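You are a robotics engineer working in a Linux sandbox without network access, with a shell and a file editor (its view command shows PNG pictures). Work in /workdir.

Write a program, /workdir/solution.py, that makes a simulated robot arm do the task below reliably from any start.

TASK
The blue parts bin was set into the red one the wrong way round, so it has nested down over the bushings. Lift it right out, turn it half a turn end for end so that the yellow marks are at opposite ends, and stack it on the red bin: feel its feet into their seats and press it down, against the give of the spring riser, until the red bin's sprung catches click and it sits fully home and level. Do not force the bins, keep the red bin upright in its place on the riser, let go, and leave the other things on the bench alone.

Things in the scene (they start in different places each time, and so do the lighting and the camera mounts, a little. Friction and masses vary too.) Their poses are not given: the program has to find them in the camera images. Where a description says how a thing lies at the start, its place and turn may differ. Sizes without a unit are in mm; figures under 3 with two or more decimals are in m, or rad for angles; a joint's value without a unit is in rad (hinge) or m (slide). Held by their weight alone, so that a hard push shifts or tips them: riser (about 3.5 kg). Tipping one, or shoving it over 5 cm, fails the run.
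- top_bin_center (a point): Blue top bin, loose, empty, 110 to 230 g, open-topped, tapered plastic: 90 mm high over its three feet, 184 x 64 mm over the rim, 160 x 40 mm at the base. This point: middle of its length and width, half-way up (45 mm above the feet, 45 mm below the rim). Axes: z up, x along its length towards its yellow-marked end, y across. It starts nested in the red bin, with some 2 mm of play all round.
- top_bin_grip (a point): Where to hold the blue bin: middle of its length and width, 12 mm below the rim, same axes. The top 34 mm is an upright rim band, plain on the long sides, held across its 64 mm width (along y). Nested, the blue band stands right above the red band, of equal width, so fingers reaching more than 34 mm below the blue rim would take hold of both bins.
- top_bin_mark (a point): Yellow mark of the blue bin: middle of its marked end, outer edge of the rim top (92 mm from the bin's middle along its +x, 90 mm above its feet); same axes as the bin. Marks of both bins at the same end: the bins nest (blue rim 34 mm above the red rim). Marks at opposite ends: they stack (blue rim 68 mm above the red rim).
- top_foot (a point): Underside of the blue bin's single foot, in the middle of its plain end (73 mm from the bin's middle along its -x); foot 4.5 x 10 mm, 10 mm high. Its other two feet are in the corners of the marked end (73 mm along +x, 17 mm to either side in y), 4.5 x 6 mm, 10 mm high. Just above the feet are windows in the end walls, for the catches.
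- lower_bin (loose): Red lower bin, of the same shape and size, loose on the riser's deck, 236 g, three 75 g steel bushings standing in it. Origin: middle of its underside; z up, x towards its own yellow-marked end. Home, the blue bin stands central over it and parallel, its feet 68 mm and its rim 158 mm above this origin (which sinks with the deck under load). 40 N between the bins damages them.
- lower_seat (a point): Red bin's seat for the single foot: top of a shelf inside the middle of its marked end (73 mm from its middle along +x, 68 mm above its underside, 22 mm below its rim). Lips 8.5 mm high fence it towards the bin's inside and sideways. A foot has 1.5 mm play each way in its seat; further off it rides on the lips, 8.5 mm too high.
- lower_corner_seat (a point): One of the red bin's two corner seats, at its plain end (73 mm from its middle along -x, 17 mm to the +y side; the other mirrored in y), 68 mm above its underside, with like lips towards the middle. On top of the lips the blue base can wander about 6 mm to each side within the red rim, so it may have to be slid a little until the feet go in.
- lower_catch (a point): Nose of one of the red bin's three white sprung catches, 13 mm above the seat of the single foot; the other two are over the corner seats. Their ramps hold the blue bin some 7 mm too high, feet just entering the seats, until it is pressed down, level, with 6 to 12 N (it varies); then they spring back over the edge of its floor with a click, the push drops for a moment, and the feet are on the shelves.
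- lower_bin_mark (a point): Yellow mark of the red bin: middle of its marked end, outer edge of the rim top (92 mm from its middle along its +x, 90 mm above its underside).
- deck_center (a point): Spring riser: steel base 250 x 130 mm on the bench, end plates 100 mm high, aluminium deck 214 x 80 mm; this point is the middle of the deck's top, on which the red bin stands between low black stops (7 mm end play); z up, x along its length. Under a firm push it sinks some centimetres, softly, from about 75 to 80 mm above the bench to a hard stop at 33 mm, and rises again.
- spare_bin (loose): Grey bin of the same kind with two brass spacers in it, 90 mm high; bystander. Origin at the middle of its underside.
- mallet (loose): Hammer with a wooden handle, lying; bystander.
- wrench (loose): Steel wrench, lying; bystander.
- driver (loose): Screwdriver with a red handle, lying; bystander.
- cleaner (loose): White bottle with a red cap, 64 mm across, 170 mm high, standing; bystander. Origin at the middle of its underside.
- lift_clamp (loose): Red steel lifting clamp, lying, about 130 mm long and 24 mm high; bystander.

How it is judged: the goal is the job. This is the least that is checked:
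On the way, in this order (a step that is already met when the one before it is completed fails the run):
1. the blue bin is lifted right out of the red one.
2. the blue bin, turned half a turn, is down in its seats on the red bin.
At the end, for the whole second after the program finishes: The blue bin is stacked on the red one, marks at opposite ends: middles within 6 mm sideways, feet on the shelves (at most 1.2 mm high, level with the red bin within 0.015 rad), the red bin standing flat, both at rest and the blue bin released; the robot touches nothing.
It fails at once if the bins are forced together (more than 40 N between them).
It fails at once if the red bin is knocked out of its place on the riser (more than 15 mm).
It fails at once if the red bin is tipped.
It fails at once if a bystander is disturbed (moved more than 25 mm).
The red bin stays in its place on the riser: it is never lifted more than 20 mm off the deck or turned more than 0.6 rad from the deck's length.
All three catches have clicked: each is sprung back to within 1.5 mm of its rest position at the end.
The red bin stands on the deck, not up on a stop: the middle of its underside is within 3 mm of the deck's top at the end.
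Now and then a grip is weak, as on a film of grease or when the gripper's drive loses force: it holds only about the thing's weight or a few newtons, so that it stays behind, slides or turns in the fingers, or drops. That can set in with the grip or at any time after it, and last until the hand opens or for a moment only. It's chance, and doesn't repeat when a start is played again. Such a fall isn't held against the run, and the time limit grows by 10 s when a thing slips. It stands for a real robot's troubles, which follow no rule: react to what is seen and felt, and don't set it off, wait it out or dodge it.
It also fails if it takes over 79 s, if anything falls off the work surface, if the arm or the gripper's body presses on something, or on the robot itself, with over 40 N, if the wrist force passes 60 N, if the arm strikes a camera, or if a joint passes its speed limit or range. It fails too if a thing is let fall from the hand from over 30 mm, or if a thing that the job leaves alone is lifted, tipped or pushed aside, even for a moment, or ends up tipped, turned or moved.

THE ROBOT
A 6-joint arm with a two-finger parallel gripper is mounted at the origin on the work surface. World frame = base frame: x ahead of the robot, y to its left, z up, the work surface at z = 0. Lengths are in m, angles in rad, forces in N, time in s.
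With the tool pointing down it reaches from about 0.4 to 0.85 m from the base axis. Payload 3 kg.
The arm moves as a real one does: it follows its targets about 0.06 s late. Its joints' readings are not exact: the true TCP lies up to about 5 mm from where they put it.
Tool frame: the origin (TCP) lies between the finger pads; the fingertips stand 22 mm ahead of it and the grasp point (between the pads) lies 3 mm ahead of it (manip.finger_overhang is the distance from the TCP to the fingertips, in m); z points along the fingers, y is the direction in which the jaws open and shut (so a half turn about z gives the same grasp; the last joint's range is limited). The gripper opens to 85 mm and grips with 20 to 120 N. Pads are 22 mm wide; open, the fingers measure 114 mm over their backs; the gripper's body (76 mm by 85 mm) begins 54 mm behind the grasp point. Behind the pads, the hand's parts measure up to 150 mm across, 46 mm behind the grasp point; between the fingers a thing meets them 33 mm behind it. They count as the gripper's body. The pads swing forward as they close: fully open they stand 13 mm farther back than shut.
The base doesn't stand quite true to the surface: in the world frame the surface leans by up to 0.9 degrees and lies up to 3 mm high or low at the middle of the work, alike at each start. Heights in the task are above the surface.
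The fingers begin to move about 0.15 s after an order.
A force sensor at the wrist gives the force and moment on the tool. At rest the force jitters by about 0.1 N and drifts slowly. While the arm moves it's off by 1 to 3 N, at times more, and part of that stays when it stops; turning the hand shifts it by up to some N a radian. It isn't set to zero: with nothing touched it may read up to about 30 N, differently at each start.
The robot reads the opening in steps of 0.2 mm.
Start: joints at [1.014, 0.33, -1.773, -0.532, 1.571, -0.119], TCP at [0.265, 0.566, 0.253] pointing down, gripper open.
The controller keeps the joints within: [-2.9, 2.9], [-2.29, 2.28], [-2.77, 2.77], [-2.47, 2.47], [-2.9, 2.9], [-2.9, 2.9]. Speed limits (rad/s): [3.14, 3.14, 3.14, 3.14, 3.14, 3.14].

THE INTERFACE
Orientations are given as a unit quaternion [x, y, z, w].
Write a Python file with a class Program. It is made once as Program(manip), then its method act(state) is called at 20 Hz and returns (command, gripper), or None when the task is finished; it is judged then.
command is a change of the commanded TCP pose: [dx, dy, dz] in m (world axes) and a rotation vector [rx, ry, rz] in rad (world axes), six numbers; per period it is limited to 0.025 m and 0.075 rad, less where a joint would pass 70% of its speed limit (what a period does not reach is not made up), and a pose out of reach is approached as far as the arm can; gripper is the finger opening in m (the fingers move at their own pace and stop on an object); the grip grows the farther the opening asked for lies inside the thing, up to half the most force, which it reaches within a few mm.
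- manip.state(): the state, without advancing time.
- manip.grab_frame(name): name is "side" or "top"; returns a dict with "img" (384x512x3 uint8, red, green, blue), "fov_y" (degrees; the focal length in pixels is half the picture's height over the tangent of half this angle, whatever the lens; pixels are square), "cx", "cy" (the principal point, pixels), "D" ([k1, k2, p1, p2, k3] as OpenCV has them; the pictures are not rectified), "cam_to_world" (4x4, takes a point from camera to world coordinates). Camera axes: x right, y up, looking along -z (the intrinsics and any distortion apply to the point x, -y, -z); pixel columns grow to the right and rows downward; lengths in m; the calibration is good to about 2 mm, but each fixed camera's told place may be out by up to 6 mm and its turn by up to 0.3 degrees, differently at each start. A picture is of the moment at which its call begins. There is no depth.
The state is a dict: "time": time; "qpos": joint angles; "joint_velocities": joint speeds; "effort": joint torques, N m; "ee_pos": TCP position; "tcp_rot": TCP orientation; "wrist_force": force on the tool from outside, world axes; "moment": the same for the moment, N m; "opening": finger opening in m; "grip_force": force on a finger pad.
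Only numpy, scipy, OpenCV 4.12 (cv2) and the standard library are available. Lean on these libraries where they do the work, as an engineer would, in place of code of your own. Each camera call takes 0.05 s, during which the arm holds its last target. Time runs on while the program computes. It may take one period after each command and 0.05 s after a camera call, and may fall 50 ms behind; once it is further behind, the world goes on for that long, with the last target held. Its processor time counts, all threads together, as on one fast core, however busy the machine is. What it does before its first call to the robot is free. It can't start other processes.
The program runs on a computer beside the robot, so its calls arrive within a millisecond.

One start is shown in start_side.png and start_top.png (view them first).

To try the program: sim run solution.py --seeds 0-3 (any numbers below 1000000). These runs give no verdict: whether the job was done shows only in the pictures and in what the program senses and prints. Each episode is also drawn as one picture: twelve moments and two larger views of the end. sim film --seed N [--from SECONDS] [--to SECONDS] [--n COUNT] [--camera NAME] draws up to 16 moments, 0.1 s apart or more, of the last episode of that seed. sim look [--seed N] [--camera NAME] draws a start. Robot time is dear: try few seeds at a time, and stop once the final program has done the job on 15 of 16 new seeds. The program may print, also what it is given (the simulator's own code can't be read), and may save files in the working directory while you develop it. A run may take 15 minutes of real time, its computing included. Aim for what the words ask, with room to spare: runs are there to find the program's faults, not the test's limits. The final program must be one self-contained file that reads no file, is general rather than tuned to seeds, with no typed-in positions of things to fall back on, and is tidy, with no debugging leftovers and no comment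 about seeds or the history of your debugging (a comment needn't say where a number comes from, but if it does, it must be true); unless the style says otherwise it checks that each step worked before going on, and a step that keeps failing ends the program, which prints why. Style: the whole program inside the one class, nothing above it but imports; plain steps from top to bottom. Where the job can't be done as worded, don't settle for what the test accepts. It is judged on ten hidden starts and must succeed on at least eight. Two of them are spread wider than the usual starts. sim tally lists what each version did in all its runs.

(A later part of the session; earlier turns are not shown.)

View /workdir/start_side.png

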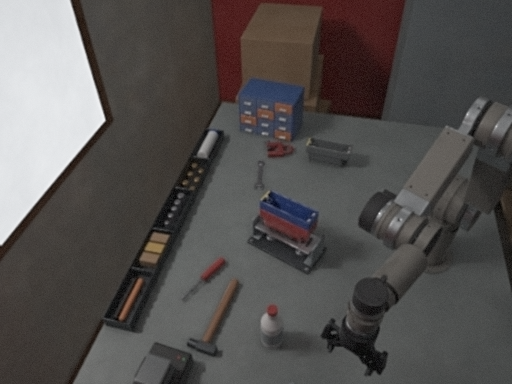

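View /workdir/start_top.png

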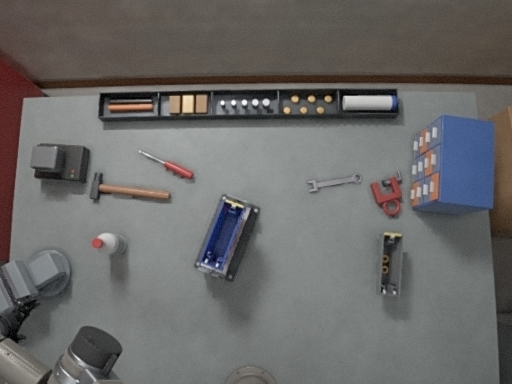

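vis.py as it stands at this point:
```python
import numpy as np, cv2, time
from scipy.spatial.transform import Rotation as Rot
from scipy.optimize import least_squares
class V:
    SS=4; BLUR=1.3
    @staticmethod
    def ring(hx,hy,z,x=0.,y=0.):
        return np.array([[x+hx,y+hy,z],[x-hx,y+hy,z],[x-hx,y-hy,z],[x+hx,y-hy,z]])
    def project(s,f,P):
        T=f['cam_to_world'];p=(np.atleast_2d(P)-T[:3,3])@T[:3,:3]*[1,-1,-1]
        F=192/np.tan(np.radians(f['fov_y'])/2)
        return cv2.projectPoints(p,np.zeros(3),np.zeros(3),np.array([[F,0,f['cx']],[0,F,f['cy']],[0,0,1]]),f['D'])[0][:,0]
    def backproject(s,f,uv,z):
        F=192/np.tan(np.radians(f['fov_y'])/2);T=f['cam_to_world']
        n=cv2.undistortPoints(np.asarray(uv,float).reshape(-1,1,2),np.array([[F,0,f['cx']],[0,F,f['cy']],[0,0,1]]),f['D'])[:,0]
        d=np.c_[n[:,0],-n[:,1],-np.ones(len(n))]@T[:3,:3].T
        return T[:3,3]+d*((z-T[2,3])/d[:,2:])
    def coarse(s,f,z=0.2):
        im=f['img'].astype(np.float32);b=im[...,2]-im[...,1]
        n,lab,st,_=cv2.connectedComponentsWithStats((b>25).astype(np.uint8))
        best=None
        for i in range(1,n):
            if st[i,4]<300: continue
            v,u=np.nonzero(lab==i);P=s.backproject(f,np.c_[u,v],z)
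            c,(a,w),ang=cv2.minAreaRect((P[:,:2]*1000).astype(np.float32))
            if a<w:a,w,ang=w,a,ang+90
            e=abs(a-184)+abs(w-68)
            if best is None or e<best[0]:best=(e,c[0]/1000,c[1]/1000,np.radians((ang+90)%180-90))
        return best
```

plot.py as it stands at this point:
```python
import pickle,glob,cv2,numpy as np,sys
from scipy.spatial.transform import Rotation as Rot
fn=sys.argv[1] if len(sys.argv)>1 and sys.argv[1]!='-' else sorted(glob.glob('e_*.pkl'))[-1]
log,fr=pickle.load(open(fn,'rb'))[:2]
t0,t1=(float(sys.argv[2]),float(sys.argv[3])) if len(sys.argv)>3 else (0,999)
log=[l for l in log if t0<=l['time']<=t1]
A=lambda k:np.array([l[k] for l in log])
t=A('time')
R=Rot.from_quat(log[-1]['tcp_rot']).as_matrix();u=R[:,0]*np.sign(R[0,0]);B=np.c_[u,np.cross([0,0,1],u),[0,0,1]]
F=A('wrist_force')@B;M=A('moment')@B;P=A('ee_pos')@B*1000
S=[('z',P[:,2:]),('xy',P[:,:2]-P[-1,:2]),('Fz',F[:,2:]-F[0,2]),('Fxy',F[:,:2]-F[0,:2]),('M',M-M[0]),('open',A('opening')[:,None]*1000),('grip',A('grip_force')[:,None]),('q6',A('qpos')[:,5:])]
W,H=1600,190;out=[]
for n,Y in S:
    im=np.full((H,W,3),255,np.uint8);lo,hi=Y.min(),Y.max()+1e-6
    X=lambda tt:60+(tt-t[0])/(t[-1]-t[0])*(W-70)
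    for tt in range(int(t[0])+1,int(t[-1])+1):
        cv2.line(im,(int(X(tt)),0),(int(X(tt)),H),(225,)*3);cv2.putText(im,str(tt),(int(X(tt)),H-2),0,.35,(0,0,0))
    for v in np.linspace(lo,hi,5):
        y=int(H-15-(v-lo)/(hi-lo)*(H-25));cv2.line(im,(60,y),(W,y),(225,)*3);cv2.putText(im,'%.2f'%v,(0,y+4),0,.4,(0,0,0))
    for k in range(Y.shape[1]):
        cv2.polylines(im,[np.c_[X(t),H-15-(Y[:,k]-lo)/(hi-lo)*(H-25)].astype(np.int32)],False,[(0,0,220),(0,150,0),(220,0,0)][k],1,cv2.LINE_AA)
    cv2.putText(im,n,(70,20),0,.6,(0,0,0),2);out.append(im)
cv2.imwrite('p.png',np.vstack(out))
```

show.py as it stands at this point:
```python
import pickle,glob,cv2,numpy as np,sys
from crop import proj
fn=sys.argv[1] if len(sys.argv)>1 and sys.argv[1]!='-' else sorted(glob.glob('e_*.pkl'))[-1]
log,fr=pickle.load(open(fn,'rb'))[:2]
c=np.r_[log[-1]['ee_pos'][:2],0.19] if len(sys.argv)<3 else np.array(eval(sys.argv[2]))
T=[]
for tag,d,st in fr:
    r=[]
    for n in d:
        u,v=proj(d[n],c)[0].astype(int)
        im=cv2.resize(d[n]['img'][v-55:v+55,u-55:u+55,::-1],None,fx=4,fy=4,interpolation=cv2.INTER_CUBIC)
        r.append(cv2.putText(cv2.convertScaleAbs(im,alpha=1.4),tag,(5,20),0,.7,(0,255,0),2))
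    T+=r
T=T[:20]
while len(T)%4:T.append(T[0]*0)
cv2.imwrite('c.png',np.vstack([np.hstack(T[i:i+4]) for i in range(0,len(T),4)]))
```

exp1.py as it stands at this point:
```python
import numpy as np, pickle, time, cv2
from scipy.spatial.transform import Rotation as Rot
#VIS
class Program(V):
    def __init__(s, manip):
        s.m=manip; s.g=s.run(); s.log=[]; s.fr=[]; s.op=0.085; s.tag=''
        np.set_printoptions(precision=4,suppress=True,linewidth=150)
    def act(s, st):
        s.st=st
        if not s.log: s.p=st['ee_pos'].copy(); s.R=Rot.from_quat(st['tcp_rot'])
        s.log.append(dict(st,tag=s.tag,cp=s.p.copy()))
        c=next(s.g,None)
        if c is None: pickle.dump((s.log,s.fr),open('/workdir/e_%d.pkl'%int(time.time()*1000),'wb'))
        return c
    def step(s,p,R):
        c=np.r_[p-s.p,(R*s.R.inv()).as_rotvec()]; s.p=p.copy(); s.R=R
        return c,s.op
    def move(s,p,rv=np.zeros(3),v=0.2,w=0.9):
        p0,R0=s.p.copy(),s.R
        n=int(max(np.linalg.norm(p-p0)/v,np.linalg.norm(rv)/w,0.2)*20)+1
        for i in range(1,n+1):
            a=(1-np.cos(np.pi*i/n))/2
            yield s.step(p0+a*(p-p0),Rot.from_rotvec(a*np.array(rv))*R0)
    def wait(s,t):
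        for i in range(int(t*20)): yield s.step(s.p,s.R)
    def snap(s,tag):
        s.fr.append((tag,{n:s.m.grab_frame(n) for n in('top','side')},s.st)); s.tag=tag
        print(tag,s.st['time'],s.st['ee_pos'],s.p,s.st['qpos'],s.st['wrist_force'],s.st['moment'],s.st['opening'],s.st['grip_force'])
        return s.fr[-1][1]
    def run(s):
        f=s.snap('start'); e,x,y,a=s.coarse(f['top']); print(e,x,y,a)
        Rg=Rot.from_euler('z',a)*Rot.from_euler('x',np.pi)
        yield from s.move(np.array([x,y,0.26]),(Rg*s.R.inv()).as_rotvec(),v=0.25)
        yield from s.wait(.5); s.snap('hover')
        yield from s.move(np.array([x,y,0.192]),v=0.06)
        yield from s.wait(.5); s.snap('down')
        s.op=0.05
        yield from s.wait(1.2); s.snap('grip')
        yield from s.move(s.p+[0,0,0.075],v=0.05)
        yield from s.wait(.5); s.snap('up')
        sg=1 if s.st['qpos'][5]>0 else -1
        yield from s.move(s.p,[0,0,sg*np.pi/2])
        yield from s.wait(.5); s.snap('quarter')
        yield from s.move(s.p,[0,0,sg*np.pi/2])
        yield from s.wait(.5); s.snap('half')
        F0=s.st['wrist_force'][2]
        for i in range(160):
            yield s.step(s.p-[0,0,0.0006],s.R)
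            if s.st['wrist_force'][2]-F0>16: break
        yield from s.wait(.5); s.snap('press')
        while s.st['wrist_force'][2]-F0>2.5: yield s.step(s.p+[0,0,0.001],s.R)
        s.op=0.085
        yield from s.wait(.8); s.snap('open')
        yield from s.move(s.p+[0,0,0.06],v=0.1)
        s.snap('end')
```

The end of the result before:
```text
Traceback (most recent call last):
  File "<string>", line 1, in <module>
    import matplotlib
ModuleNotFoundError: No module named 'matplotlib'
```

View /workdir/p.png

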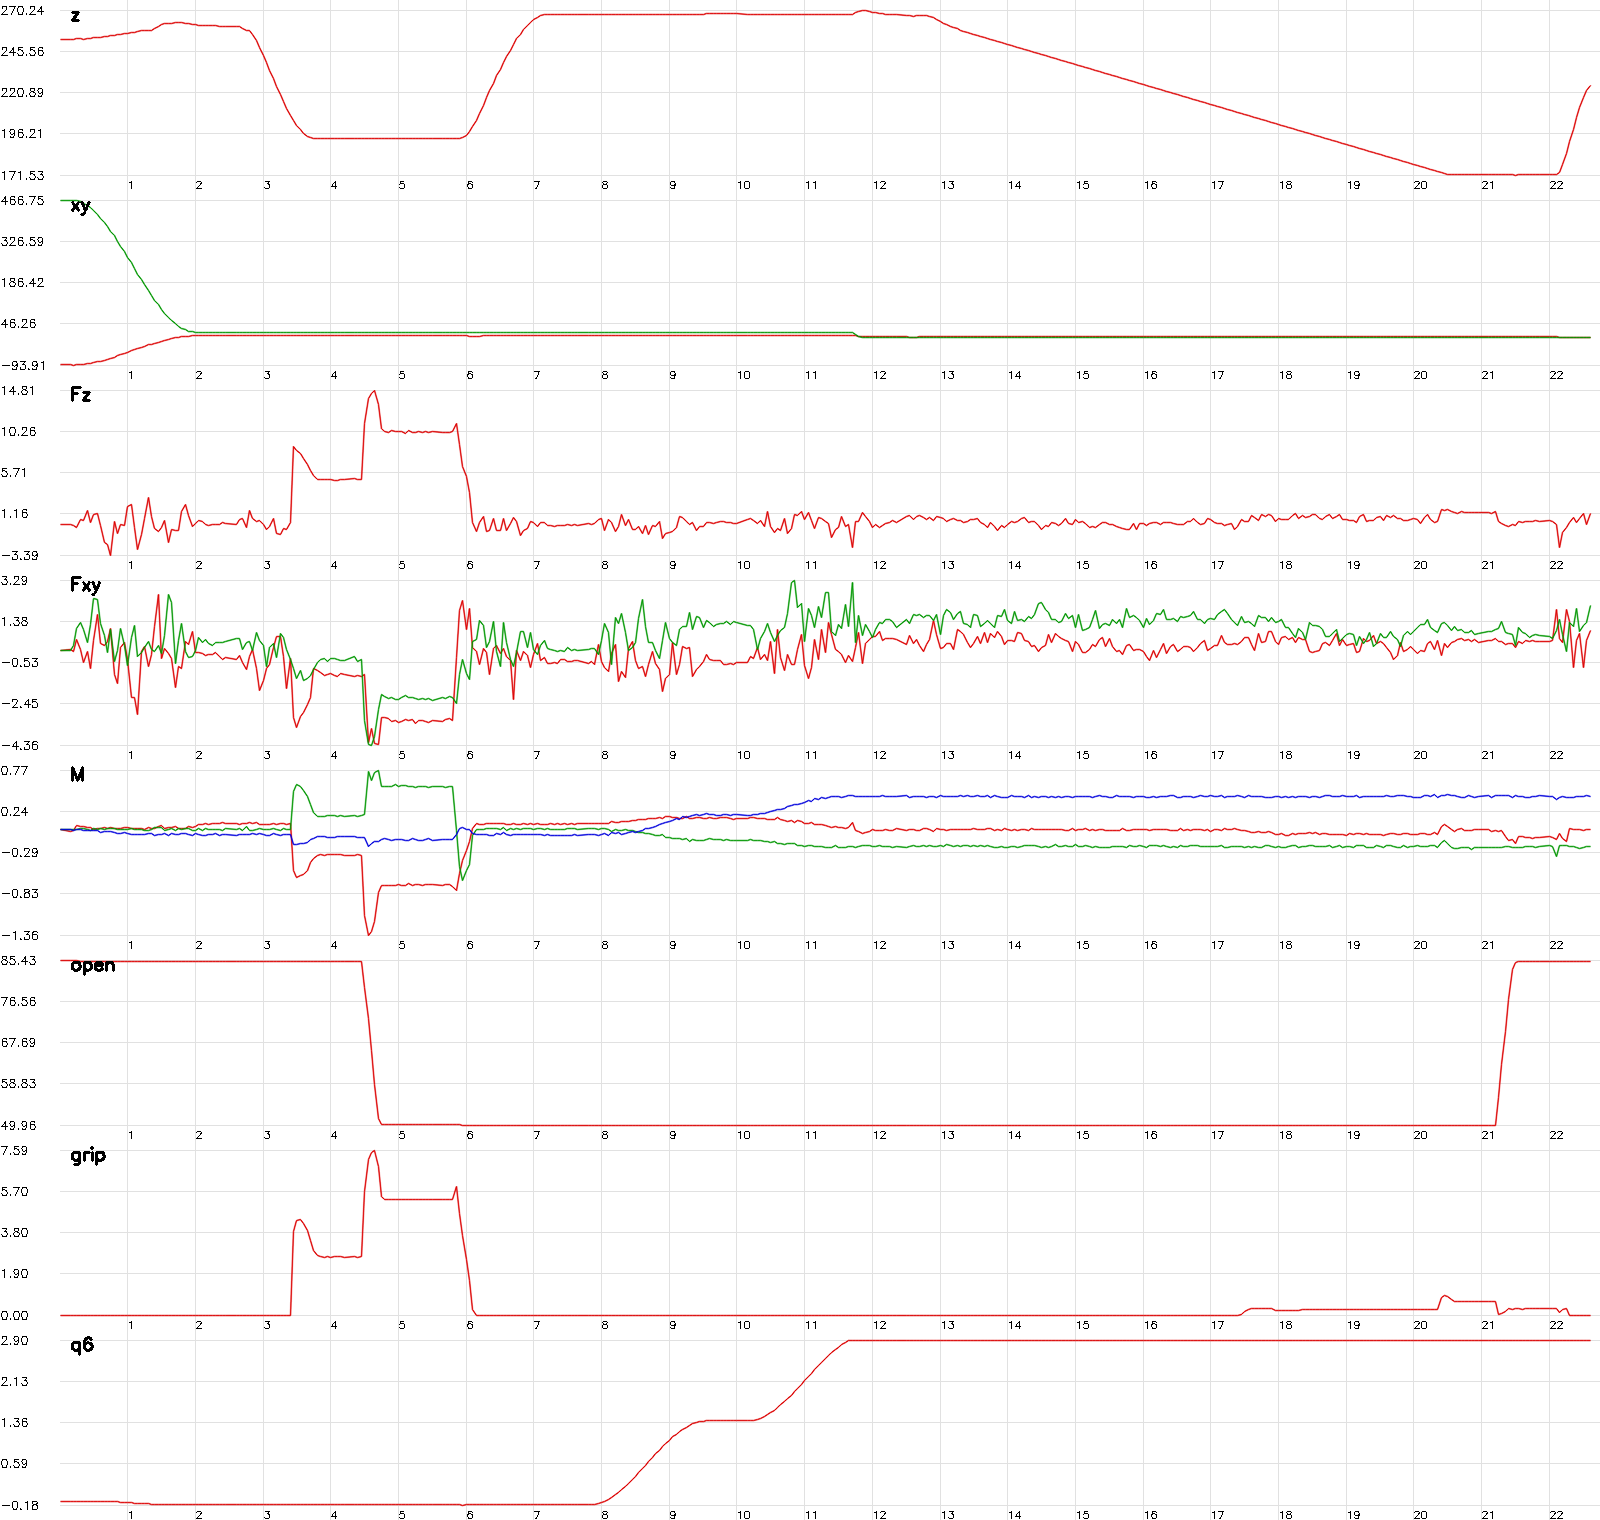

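```bash
cd /workdir; cat >> vis.py <<'E'
    # pose = [x,y,z of rim middle, yaw, pitch, roll]
    @staticmethod
    def rot(q): return Rot.from_euler('ZYX',q[3:6])
    def chroma(s,f,box):
        im=f['img'][box[1]:box[3],box[0]:box[2]].astype(np.float32)
        return np.dstack([im[...,2]-im[...,1],im[...,0]-im[...,1]])
    def parts(s,q,label,sunk=0.):
        r=s.ring
        low=min(-0.080+sunk,-0.034);k=(low+0.080)/0.046
        P=[(label+1,np.r_[r(.088,.028,-.034),r(.080+.008*k,.020+.008*k,low)]),
           (label,np.r_[r(.092,.032,0),r(.092,.032,-.034)]),
           (label+2,r(.089,.029,0)),
           (7,r(.003,.026,0,.0895)),
           (0,r(.004,.005,-.005,.082)),(0,r(.003,.003,-.005,-.082,.017)),(0,r(.003,.003,-.005,-.082,-.017))]
        R=s.rot(q)
        return [(l,R.apply(p)+q[:3]) for l,p in P]
    def paint(s,f,box,parts):
        im=np.zeros(((box[3]-box[1])*s.SS,(box[2]-box[0])*s.SS),np.uint8)
        uv=s.project(f,np.vstack([p for _,p in parts]))
        uv=np.round(((uv-box[:2]+.5)*s.SS-.5)*16).astype(np.int32);i=0
        for l,p in parts:
            cv2.fillConvexPoly(im,cv2.convexHull(uv[i:i+len(p)]),l,cv2.LINE_8,4);i+=len(p)
        return im
    def soften(s,im):
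        return cv2.GaussianBlur(cv2.resize(im,None,fx=1/s.SS,fy=1/s.SS,interpolation=cv2.INTER_AREA),(0,0),s.BLUR)
E
cat > t1.py <<'E'
from vis import *
import pickle,glob,sys
np.set_printoptions(precision=4,suppress=True,linewidth=150)
v=V();rows=[]
for fn in sorted(glob.glob('d_*.pkl')):
    d,d2,st=pickle.load(open(fn,'rb'))
    e,x,y,a=v.coarse(d['top']);print('coarse',x,y,a)
    for n in d:
      for f in (d[n],d2[n]):
        q=np.array([x,y,.2,a,0,0]);c=v.project(f,q[:3]-[0,0,.03])[0].astype(int);box=np.r_[c-55,c+55]
        C=v.chroma(f,box)
        def basis(z):
            q=np.array([z[0],z[1],.2,z[2],0,0])
            L=v.paint(f,box,v.parts(q-[0,0,.034,0,0,0],4)[:2]+v.parts(q,1,1)[1:])
            return np.stack([v.soften((L==k).astype(np.float32)).ravel() for k in (1,3,4,5,7)]+[np.ones(110*110)],1)
        def res(z):
            B=basis(z);return (B@np.linalg.lstsq(B,C.reshape(-1,2),rcond=None)[0]-C.reshape(-1,2)).ravel()
        def jac(z): return np.stack([(res(z+h)-res(z-h))/2/h.max() for h in np.diag([.001,.001,.015])],1)
        t=time.time();r=least_squares(res,[x,y,a],jac,loss='soft_l1',f_scale=5,x_scale=[.001,.001,.015],max_nfev=12);print(n,r.x,r.cost,time.time()-t)
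      R=res(r.x).reshape(110,110,2)
      rows.append(np.hstack([C[...,0]*2+80,R[...,0]*4+128,C[...,1]*2+80,R[...,1]*4+128]))
cv2.imwrite('c.png',cv2.resize(np.clip(np.vstack(rows),0,255).astype(np.uint8),None,fx=4,fy=4,interpolation=0))
E
python3 t1.py
```

View /workdir/c.png

```text
coarse 0.5427785034179687 0.19905091857910157 0.3996019286651823
top [0.5472 0.2034 0.4007] 136852.5834592308 0.08432912826538086
top [0.547  0.2033 0.4015] 137863.8404279121 0.07709145545959473
side [0.5493 0.1929 0.4058] 55053.81379433062 0.10021710395812988
side [0.5492 0.1931 0.4029] 54910.69105237808 0.06902074813842773
coarse 0.599365234375 0.053463592529296874 -0.4295597611884564
top [ 0.6044  0.054  -0.4394] 203675.1160084097 0.05707406997680664
top [ 0.6044  0.054  -0.4392] 203047.78659532822 0.06575798988342285
side [ 0.5935  0.0578 -0.4343] 132553.7922948268 0.07861948013305664
side [ 0.5944  0.0575 -0.4365] 131155.5445799107 0.11258387565612793
```

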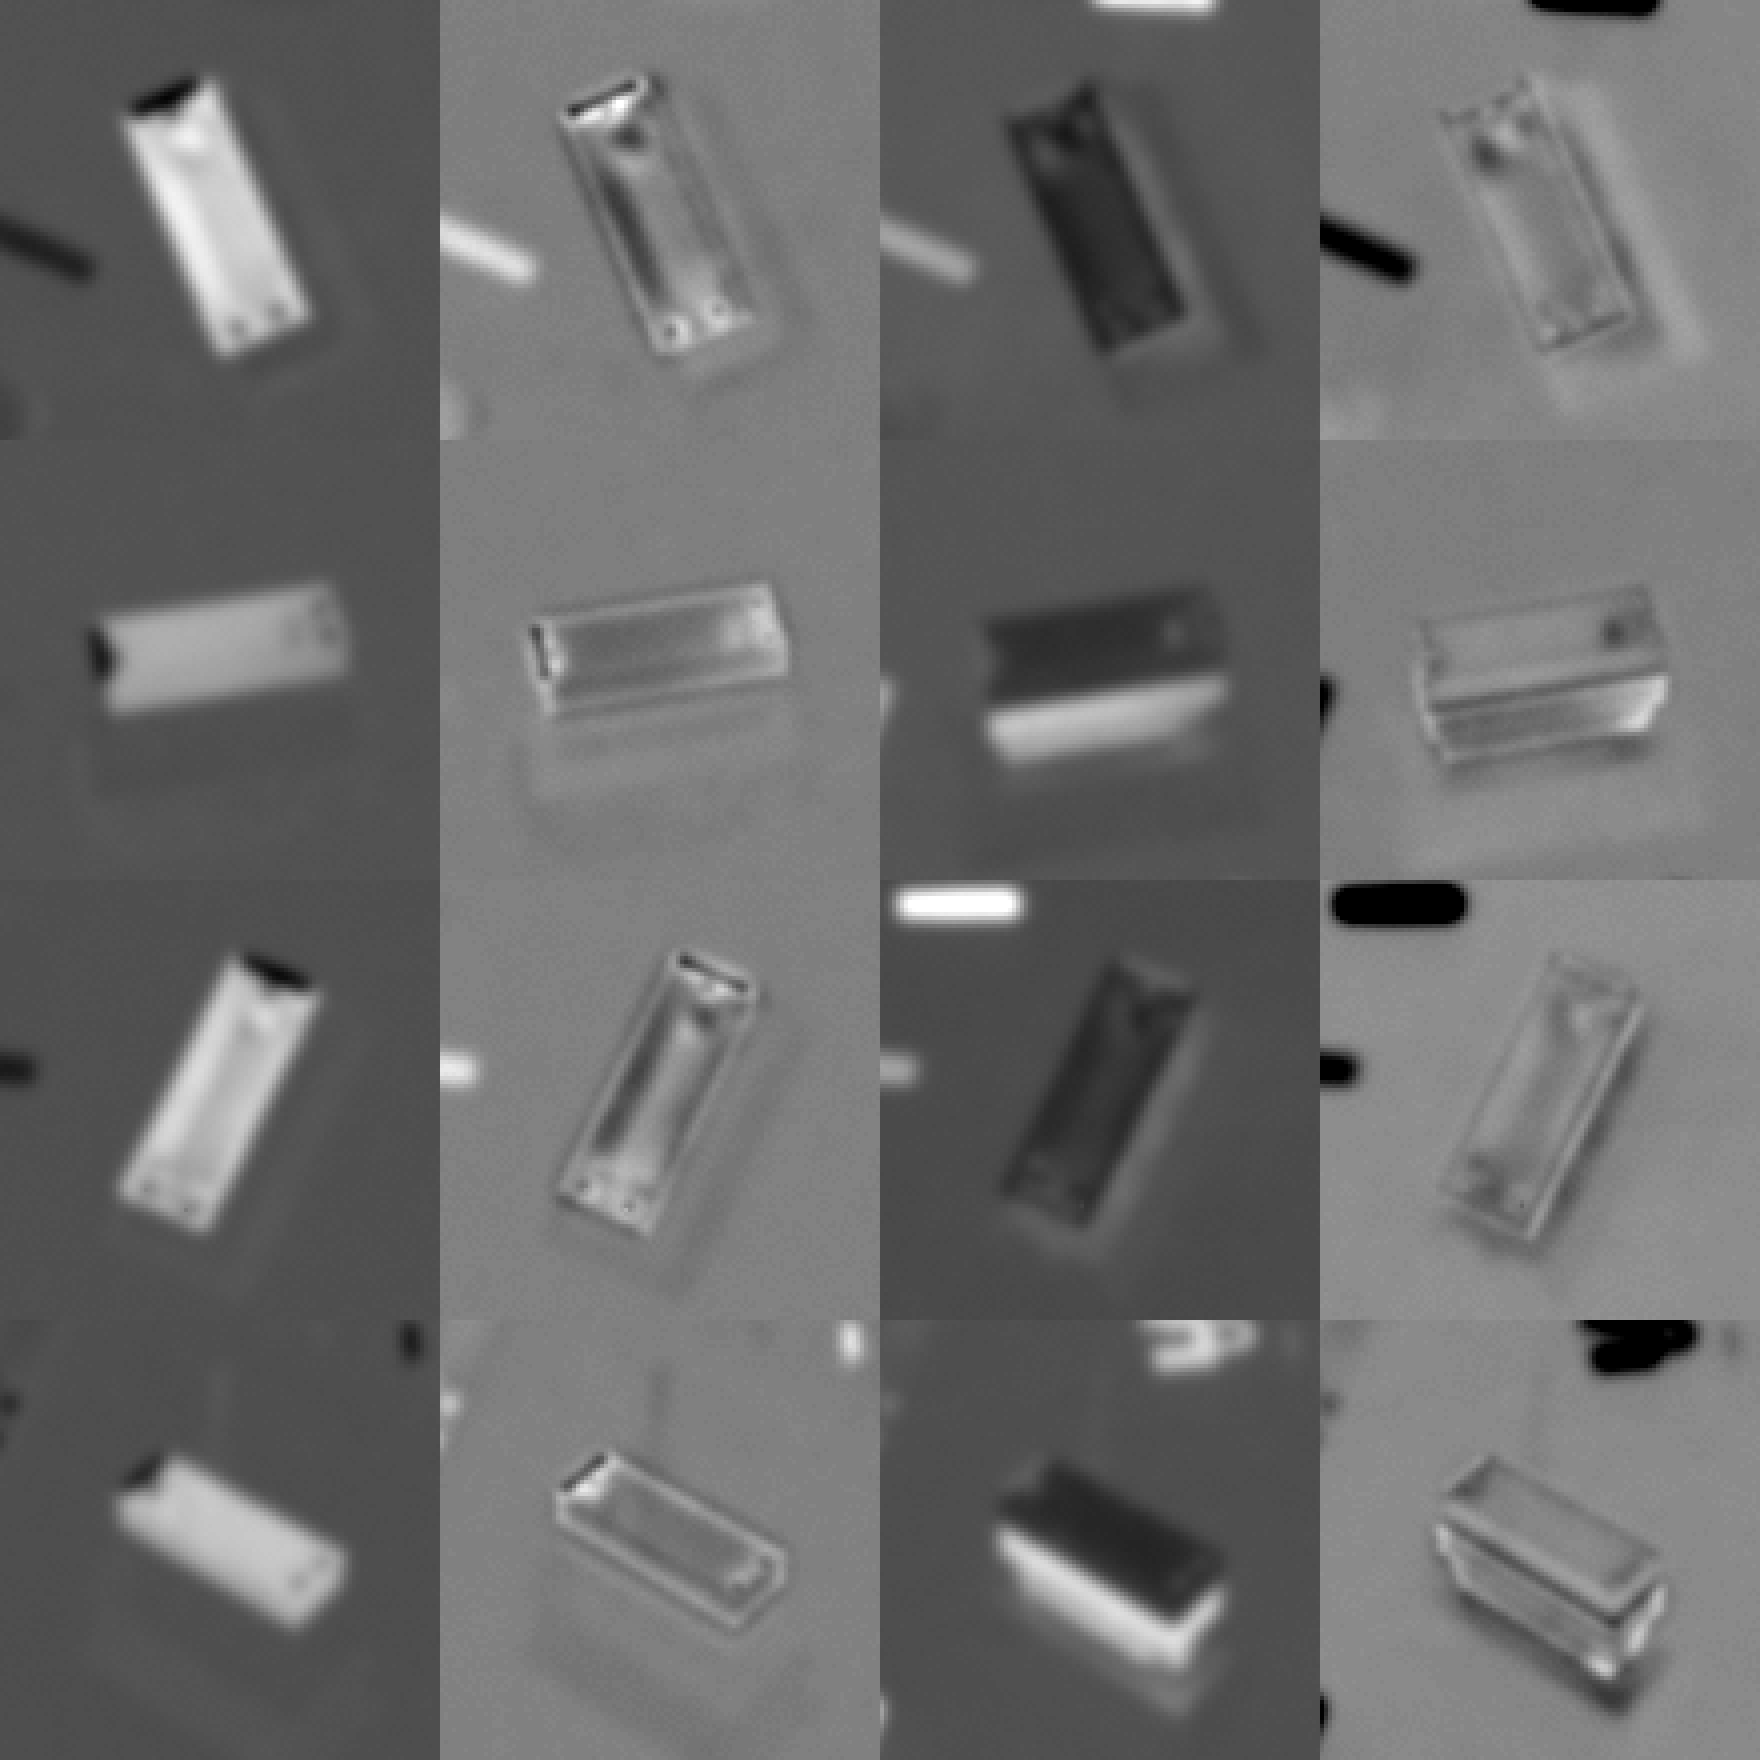

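```bash
cd /workdir; python3 - <<'E'
s=open('vis.py').read().replace('BLUR=1.3','BLUR=1.7')
s=s.replace("(0,r(.004,.005,-.005,.082)),(0,r(.003,.003,-.005,-.082,.017)),(0,r(.003,.003,-.005,-.082,-.017))]","(8,r(.004,.005,-.005,.082)),(8,r(.003,.003,-.005,-.082,.017)),(8,r(.003,.003,-.005,-.082,-.017))]")
s+='''
    def fit(s,f,poses,z0,steps,hand=None,nested=False):
        """poses(z)->(blue,red)"""
        def scene(z):
            b,r=poses(z)
            return s.parts(r,4)+s.parts(b,1,max(0,r[2]-b[2]+.08))
        uv=s.project(f,np.vstack([p for _,p in scene(z0)]))
        box=np.r_[uv.min(0)-10,uv.max(0)+10].astype(int)
        C=s.chroma(f,box)
        near=cv2.dilate((s.soften((s.paint(f,box,scene(z0))>0).astype(np.float32))>.3).astype(np.uint8),np.ones((13,13)))>0
        if hand is not None:
            p,R=hand;r=s.ring
            H=[(1,R.apply(h)+p) for h in (np.r_[r(.022,.055,.022),r(.03,.08,-.045)],np.r_[r(.03,.08,-.045),r(.05,.08,-.25)])]
            near&=s.soften(s.paint(f,box,H).astype(np.float32))<.05
        Y=C[near]
        def res(z):
            L=s.paint(f,box,scene(z))
            B=np.stack([s.soften((L==k).astype(np.float32))[near] for k in range(9)],1).astype(float)
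            return (B@np.linalg.solve(B.T@B+.01*np.eye(9),B.T@Y)-Y).ravel()
        def jac(z): return np.stack([(res(z+h)-res(z-h))/2/h.max() for h in np.diag(steps)],1)
        r=least_squares(res,z0,jac,loss='soft_l1',f_scale=5,x_scale=steps,max_nfev=10)
        s.dbg=(C,near,r.fun)
        return r.x,r.cost/len(Y)
    def start(s,f):
        e,x,y,a=s.coarse(f['top']);out={}
        for n in f:
            out[n]=s.fit(f[n],lambda z:(np.r_[z[:2],.2,z[2],0,0],np.r_[z[:2],.166,z[2],0,0]),np.array([x,y,a]),[.001,.001,.015])[0]
        return out
'''
open('vis.py','w').write(s)
s=open('exp1.py').read()
s=s[:s.index('    def run(s)')]+'''    def run(s):
        f=s.snap('start'); o=s.start(f); print(o); x,y,a=(o['top']+o['side'])/2
        Rg=Rot.from_euler('z',a)*Rot.from_euler('x',np.pi); n=np.array([-np.sin(a),np.cos(a),0]);u=np.array([np.cos(a),np.sin(a),0])
        yield from s.move(np.array([x,y,0.26]),(Rg*s.R.inv()).as_rotvec(),v=0.25)
        yield from s.move(np.array([x,y,0.225]),v=0.06)
        yield from s.wait(.3)
        M0=s.st['moment']
        while s.p[2]>0.192:
            yield s.step(s.p-[0,0,.001],s.R)
            if s.st['grip_force']>0.05:
                d=(s.st['moment']-M0)@u; print('rim',s.st['ee_pos'],d)
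                yield from s.move(s.p+[0,0,.008]); yield from s.move(s.p+n*.009*np.sign(d))
        yield from s.wait(.4); s.snap('down')
        M0=s.st['moment']
        while s.st['grip_force']<0.05 and s.op>.06:
            s.op-=.0006; yield s.step(s.p,s.R)
        w=s.st['opening']; yield from s.wait(.3)
        d=(s.st['moment']-M0)@u; print('touch',w,s.st['opening'],d,s.st['grip_force']); s.snap('touch')
        yield from s.move(s.p-n*np.sign(d)*(w-.064)/2,v=.02)
        while s.op>.056:
            s.op-=.001; yield s.step(s.p,s.R)
        yield from s.wait(.6); s.snap('grip')
        yield from s.move(s.p+[0,0,0.072],v=0.04)
        yield from s.wait(.5); s.snap('up')
        sg=1 if s.st['qpos'][5]>0 else -1
        if abs(s.st['qpos'][5])<.26: return
        yield from s.move(s.p,[0,0,sg*np.pi/2])
        yield from s.wait(.5); f1=s.snap('quarter')
        yield from s.move(s.p,[0,0,sg*np.pi/2])
        yield from s.wait(.5); f=s.snap('half')
        c=np.r_[o['side'][:2],0];a=o['side'][2]
        z,cost=s.fit(f['side'],lambda z:(np.r_[c+u*z[0]+[0,0,z[1]],a+np.pi,z[2],0],np.r_[c+u*z[3]+[0,0,z[4]],a+z[5],0,0]),np.array([0,.272,0,0,.17,0]),[.001,.001,.015]*2,(c+[0,0,.264],s.R))
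        print(z,cost)
        yield from s.move(s.p+u*(z[3]-z[0]),v=.03)
        yield from s.wait(.3)
        F0=s.st['wrist_force'][2]
        for i in range(200):
            yield s.step(s.p-[0,0,0.0005],s.R)
            if s.st['wrist_force'][2]-F0>20: break
        yield from s.wait(.5); s.snap('press')
        while s.st['wrist_force'][2]-F0>1: yield s.step(s.p+[0,0,0.0007],s.R)
        yield from s.wait(.5)
        s.op=0.085
        yield from s.wait(.8); s.snap('open')
        yield from s.move(s.p+[0,0,0.08],v=0.1)
        yield from s.move(s.p+[-.1,-0.25,0.0],v=0.25)
        s.snap('end')
'''
open('exp2.py','w').write(s)
E
cat > mk.sh <<'E'
python3 -c "
open('run_tmp.py','w').write(open('$1').read().replace('#VIS',open('vis.py').read()))"
E
sh mk.sh exp2.py; sim run run_tmp.py --seeds 0; python3 plot.py; python3 show.py - "[.6,.05,.19]"
```

View /workdir/p.png

View /workdir/c.png

```text
seed 0: ran (31.99 s, 0.14 s of it while the program computed)
  peaks (forces smoothed over 0.04 s; joint_speed as a share of its limit): {'wrist_N': 27.31, 'joint_speed': 0.45}
  printed:
    start 0.0 [0.2649 0.5658 0.2527] [0.2649 0.5658 0.2527] [ 1.0139  0.3304 -1.7733 -0.5317  1.5708 -0.119 ] [  8.3911  16.1531 -27.0581] [ 0.3746 -0.4855 -0.1724] 0.08543200000000001 0.0
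    {'top': array([ 0.6046,  0.0535, -0.4391]), 'side': array([ 0.5945,  0.0573, -0.4348])}
    down 5.5667 [0.5996 0.0553 0.1924] [0.5996 0.0554 0.192 ] [-0.0311  0.3815 -1.938  -0.7494  1.5696  0.406 ] [  8.9108  14.7396 -26.8954] [ 0.2944 -0.1299  0.012 ] 0.08507 0.0
    touch 0.079097 0.07728700000000001 -0.08304637074115277 0.2473235595971346
    touch 6.6167 [0.5996 0.0553 0.1924] [0.5996 0.0554 0.192 ] [-0.0311  0.3815 -1.938  -0.7494  1.5696  0.406 ] [  8.8135  14.6479 -26.7193] [ 0.2252 -0.0818  0.0334] 0.07728700000000001 0.2473235595971346
    grip 8.8167 [0.6028 0.0627 0.1927] [0.6028 0.0622 0.192 ] [-0.0189  0.3895 -1.9239 -0.7433  1.5703  0.4175] [  8.6637  13.8804 -26.9012] [-0.0296  0.0398  0.0173] 0.063712 64.68939226353541
    up 11.2167 [0.6028 0.0627 0.2646] [0.6028 0.0622 0.264 ] [-0.0189  0.2668 -1.82   -0.517   1.5704  0.4175] [  9.0285  15.1791 -29.0081] [ 0.2976 -0.1358  0.0326] 0.063712 65.43780367355794
    quarter 13.5667 [0.6025 0.063  0.2643] [0.6028 0.0622 0.264 ] [-0.0189  0.2668 -1.82   -0.5156  1.5717 -1.1534] [  7.9653  16.2973 -28.8878] [ 0.3813 -0.4512 -0.1726] 0.063712 65.41006677201949
    half 15.9167 [0.6027 0.063  0.2648] [0.6028 0.0622 0.264 ] [-0.0189  0.2668 -1.8179 -0.5131  1.5717 -2.7245] [  6.7986  15.193  -29.1442] [ 0.7141 -0.4024 -0.0392] 0.063712 65.41288606007583
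    [ 0.015   0.2441  0.0693  0.0024  0.1641 -0.011 ] 19.091789012129137
    press 24.2417 [0.5929 0.0681 0.1979] [0.5914 0.0676 0.195 ] [-0.0106  0.3586 -1.9542 -0.7469  1.572  -2.7159] [ 4.2142 19.2413 -6.1425] [ 1.8844  0.1582 -0.1596] 0.063712 68.81366549787344
    open 28.5917 [0.5914 0.0678 0.2368] [0.5914 0.0676 0.2363] [-0.0107  0.2835 -1.8997 -0.6113  1.5705 -2.7159] [  7.      15.2468 -27.0639] [ 0.6727 -0.3922 -0.0302] 0.08507 0.11474959464976564
    end 30.5917 [ 0.5136 -0.1004  0.317 ] [ 0.4914 -0.1824  0.3163] [-0.3165 -0.0148 -1.9604 -0.3731  1.5232 -2.8985] [  7.4636  14.894  -27.2106] [ 0.7527 -0.4559 -0.0583] 0.08507 0.0
seed 0 drawn, picture: /workdir/pics/film_4_0.png
1 run
```

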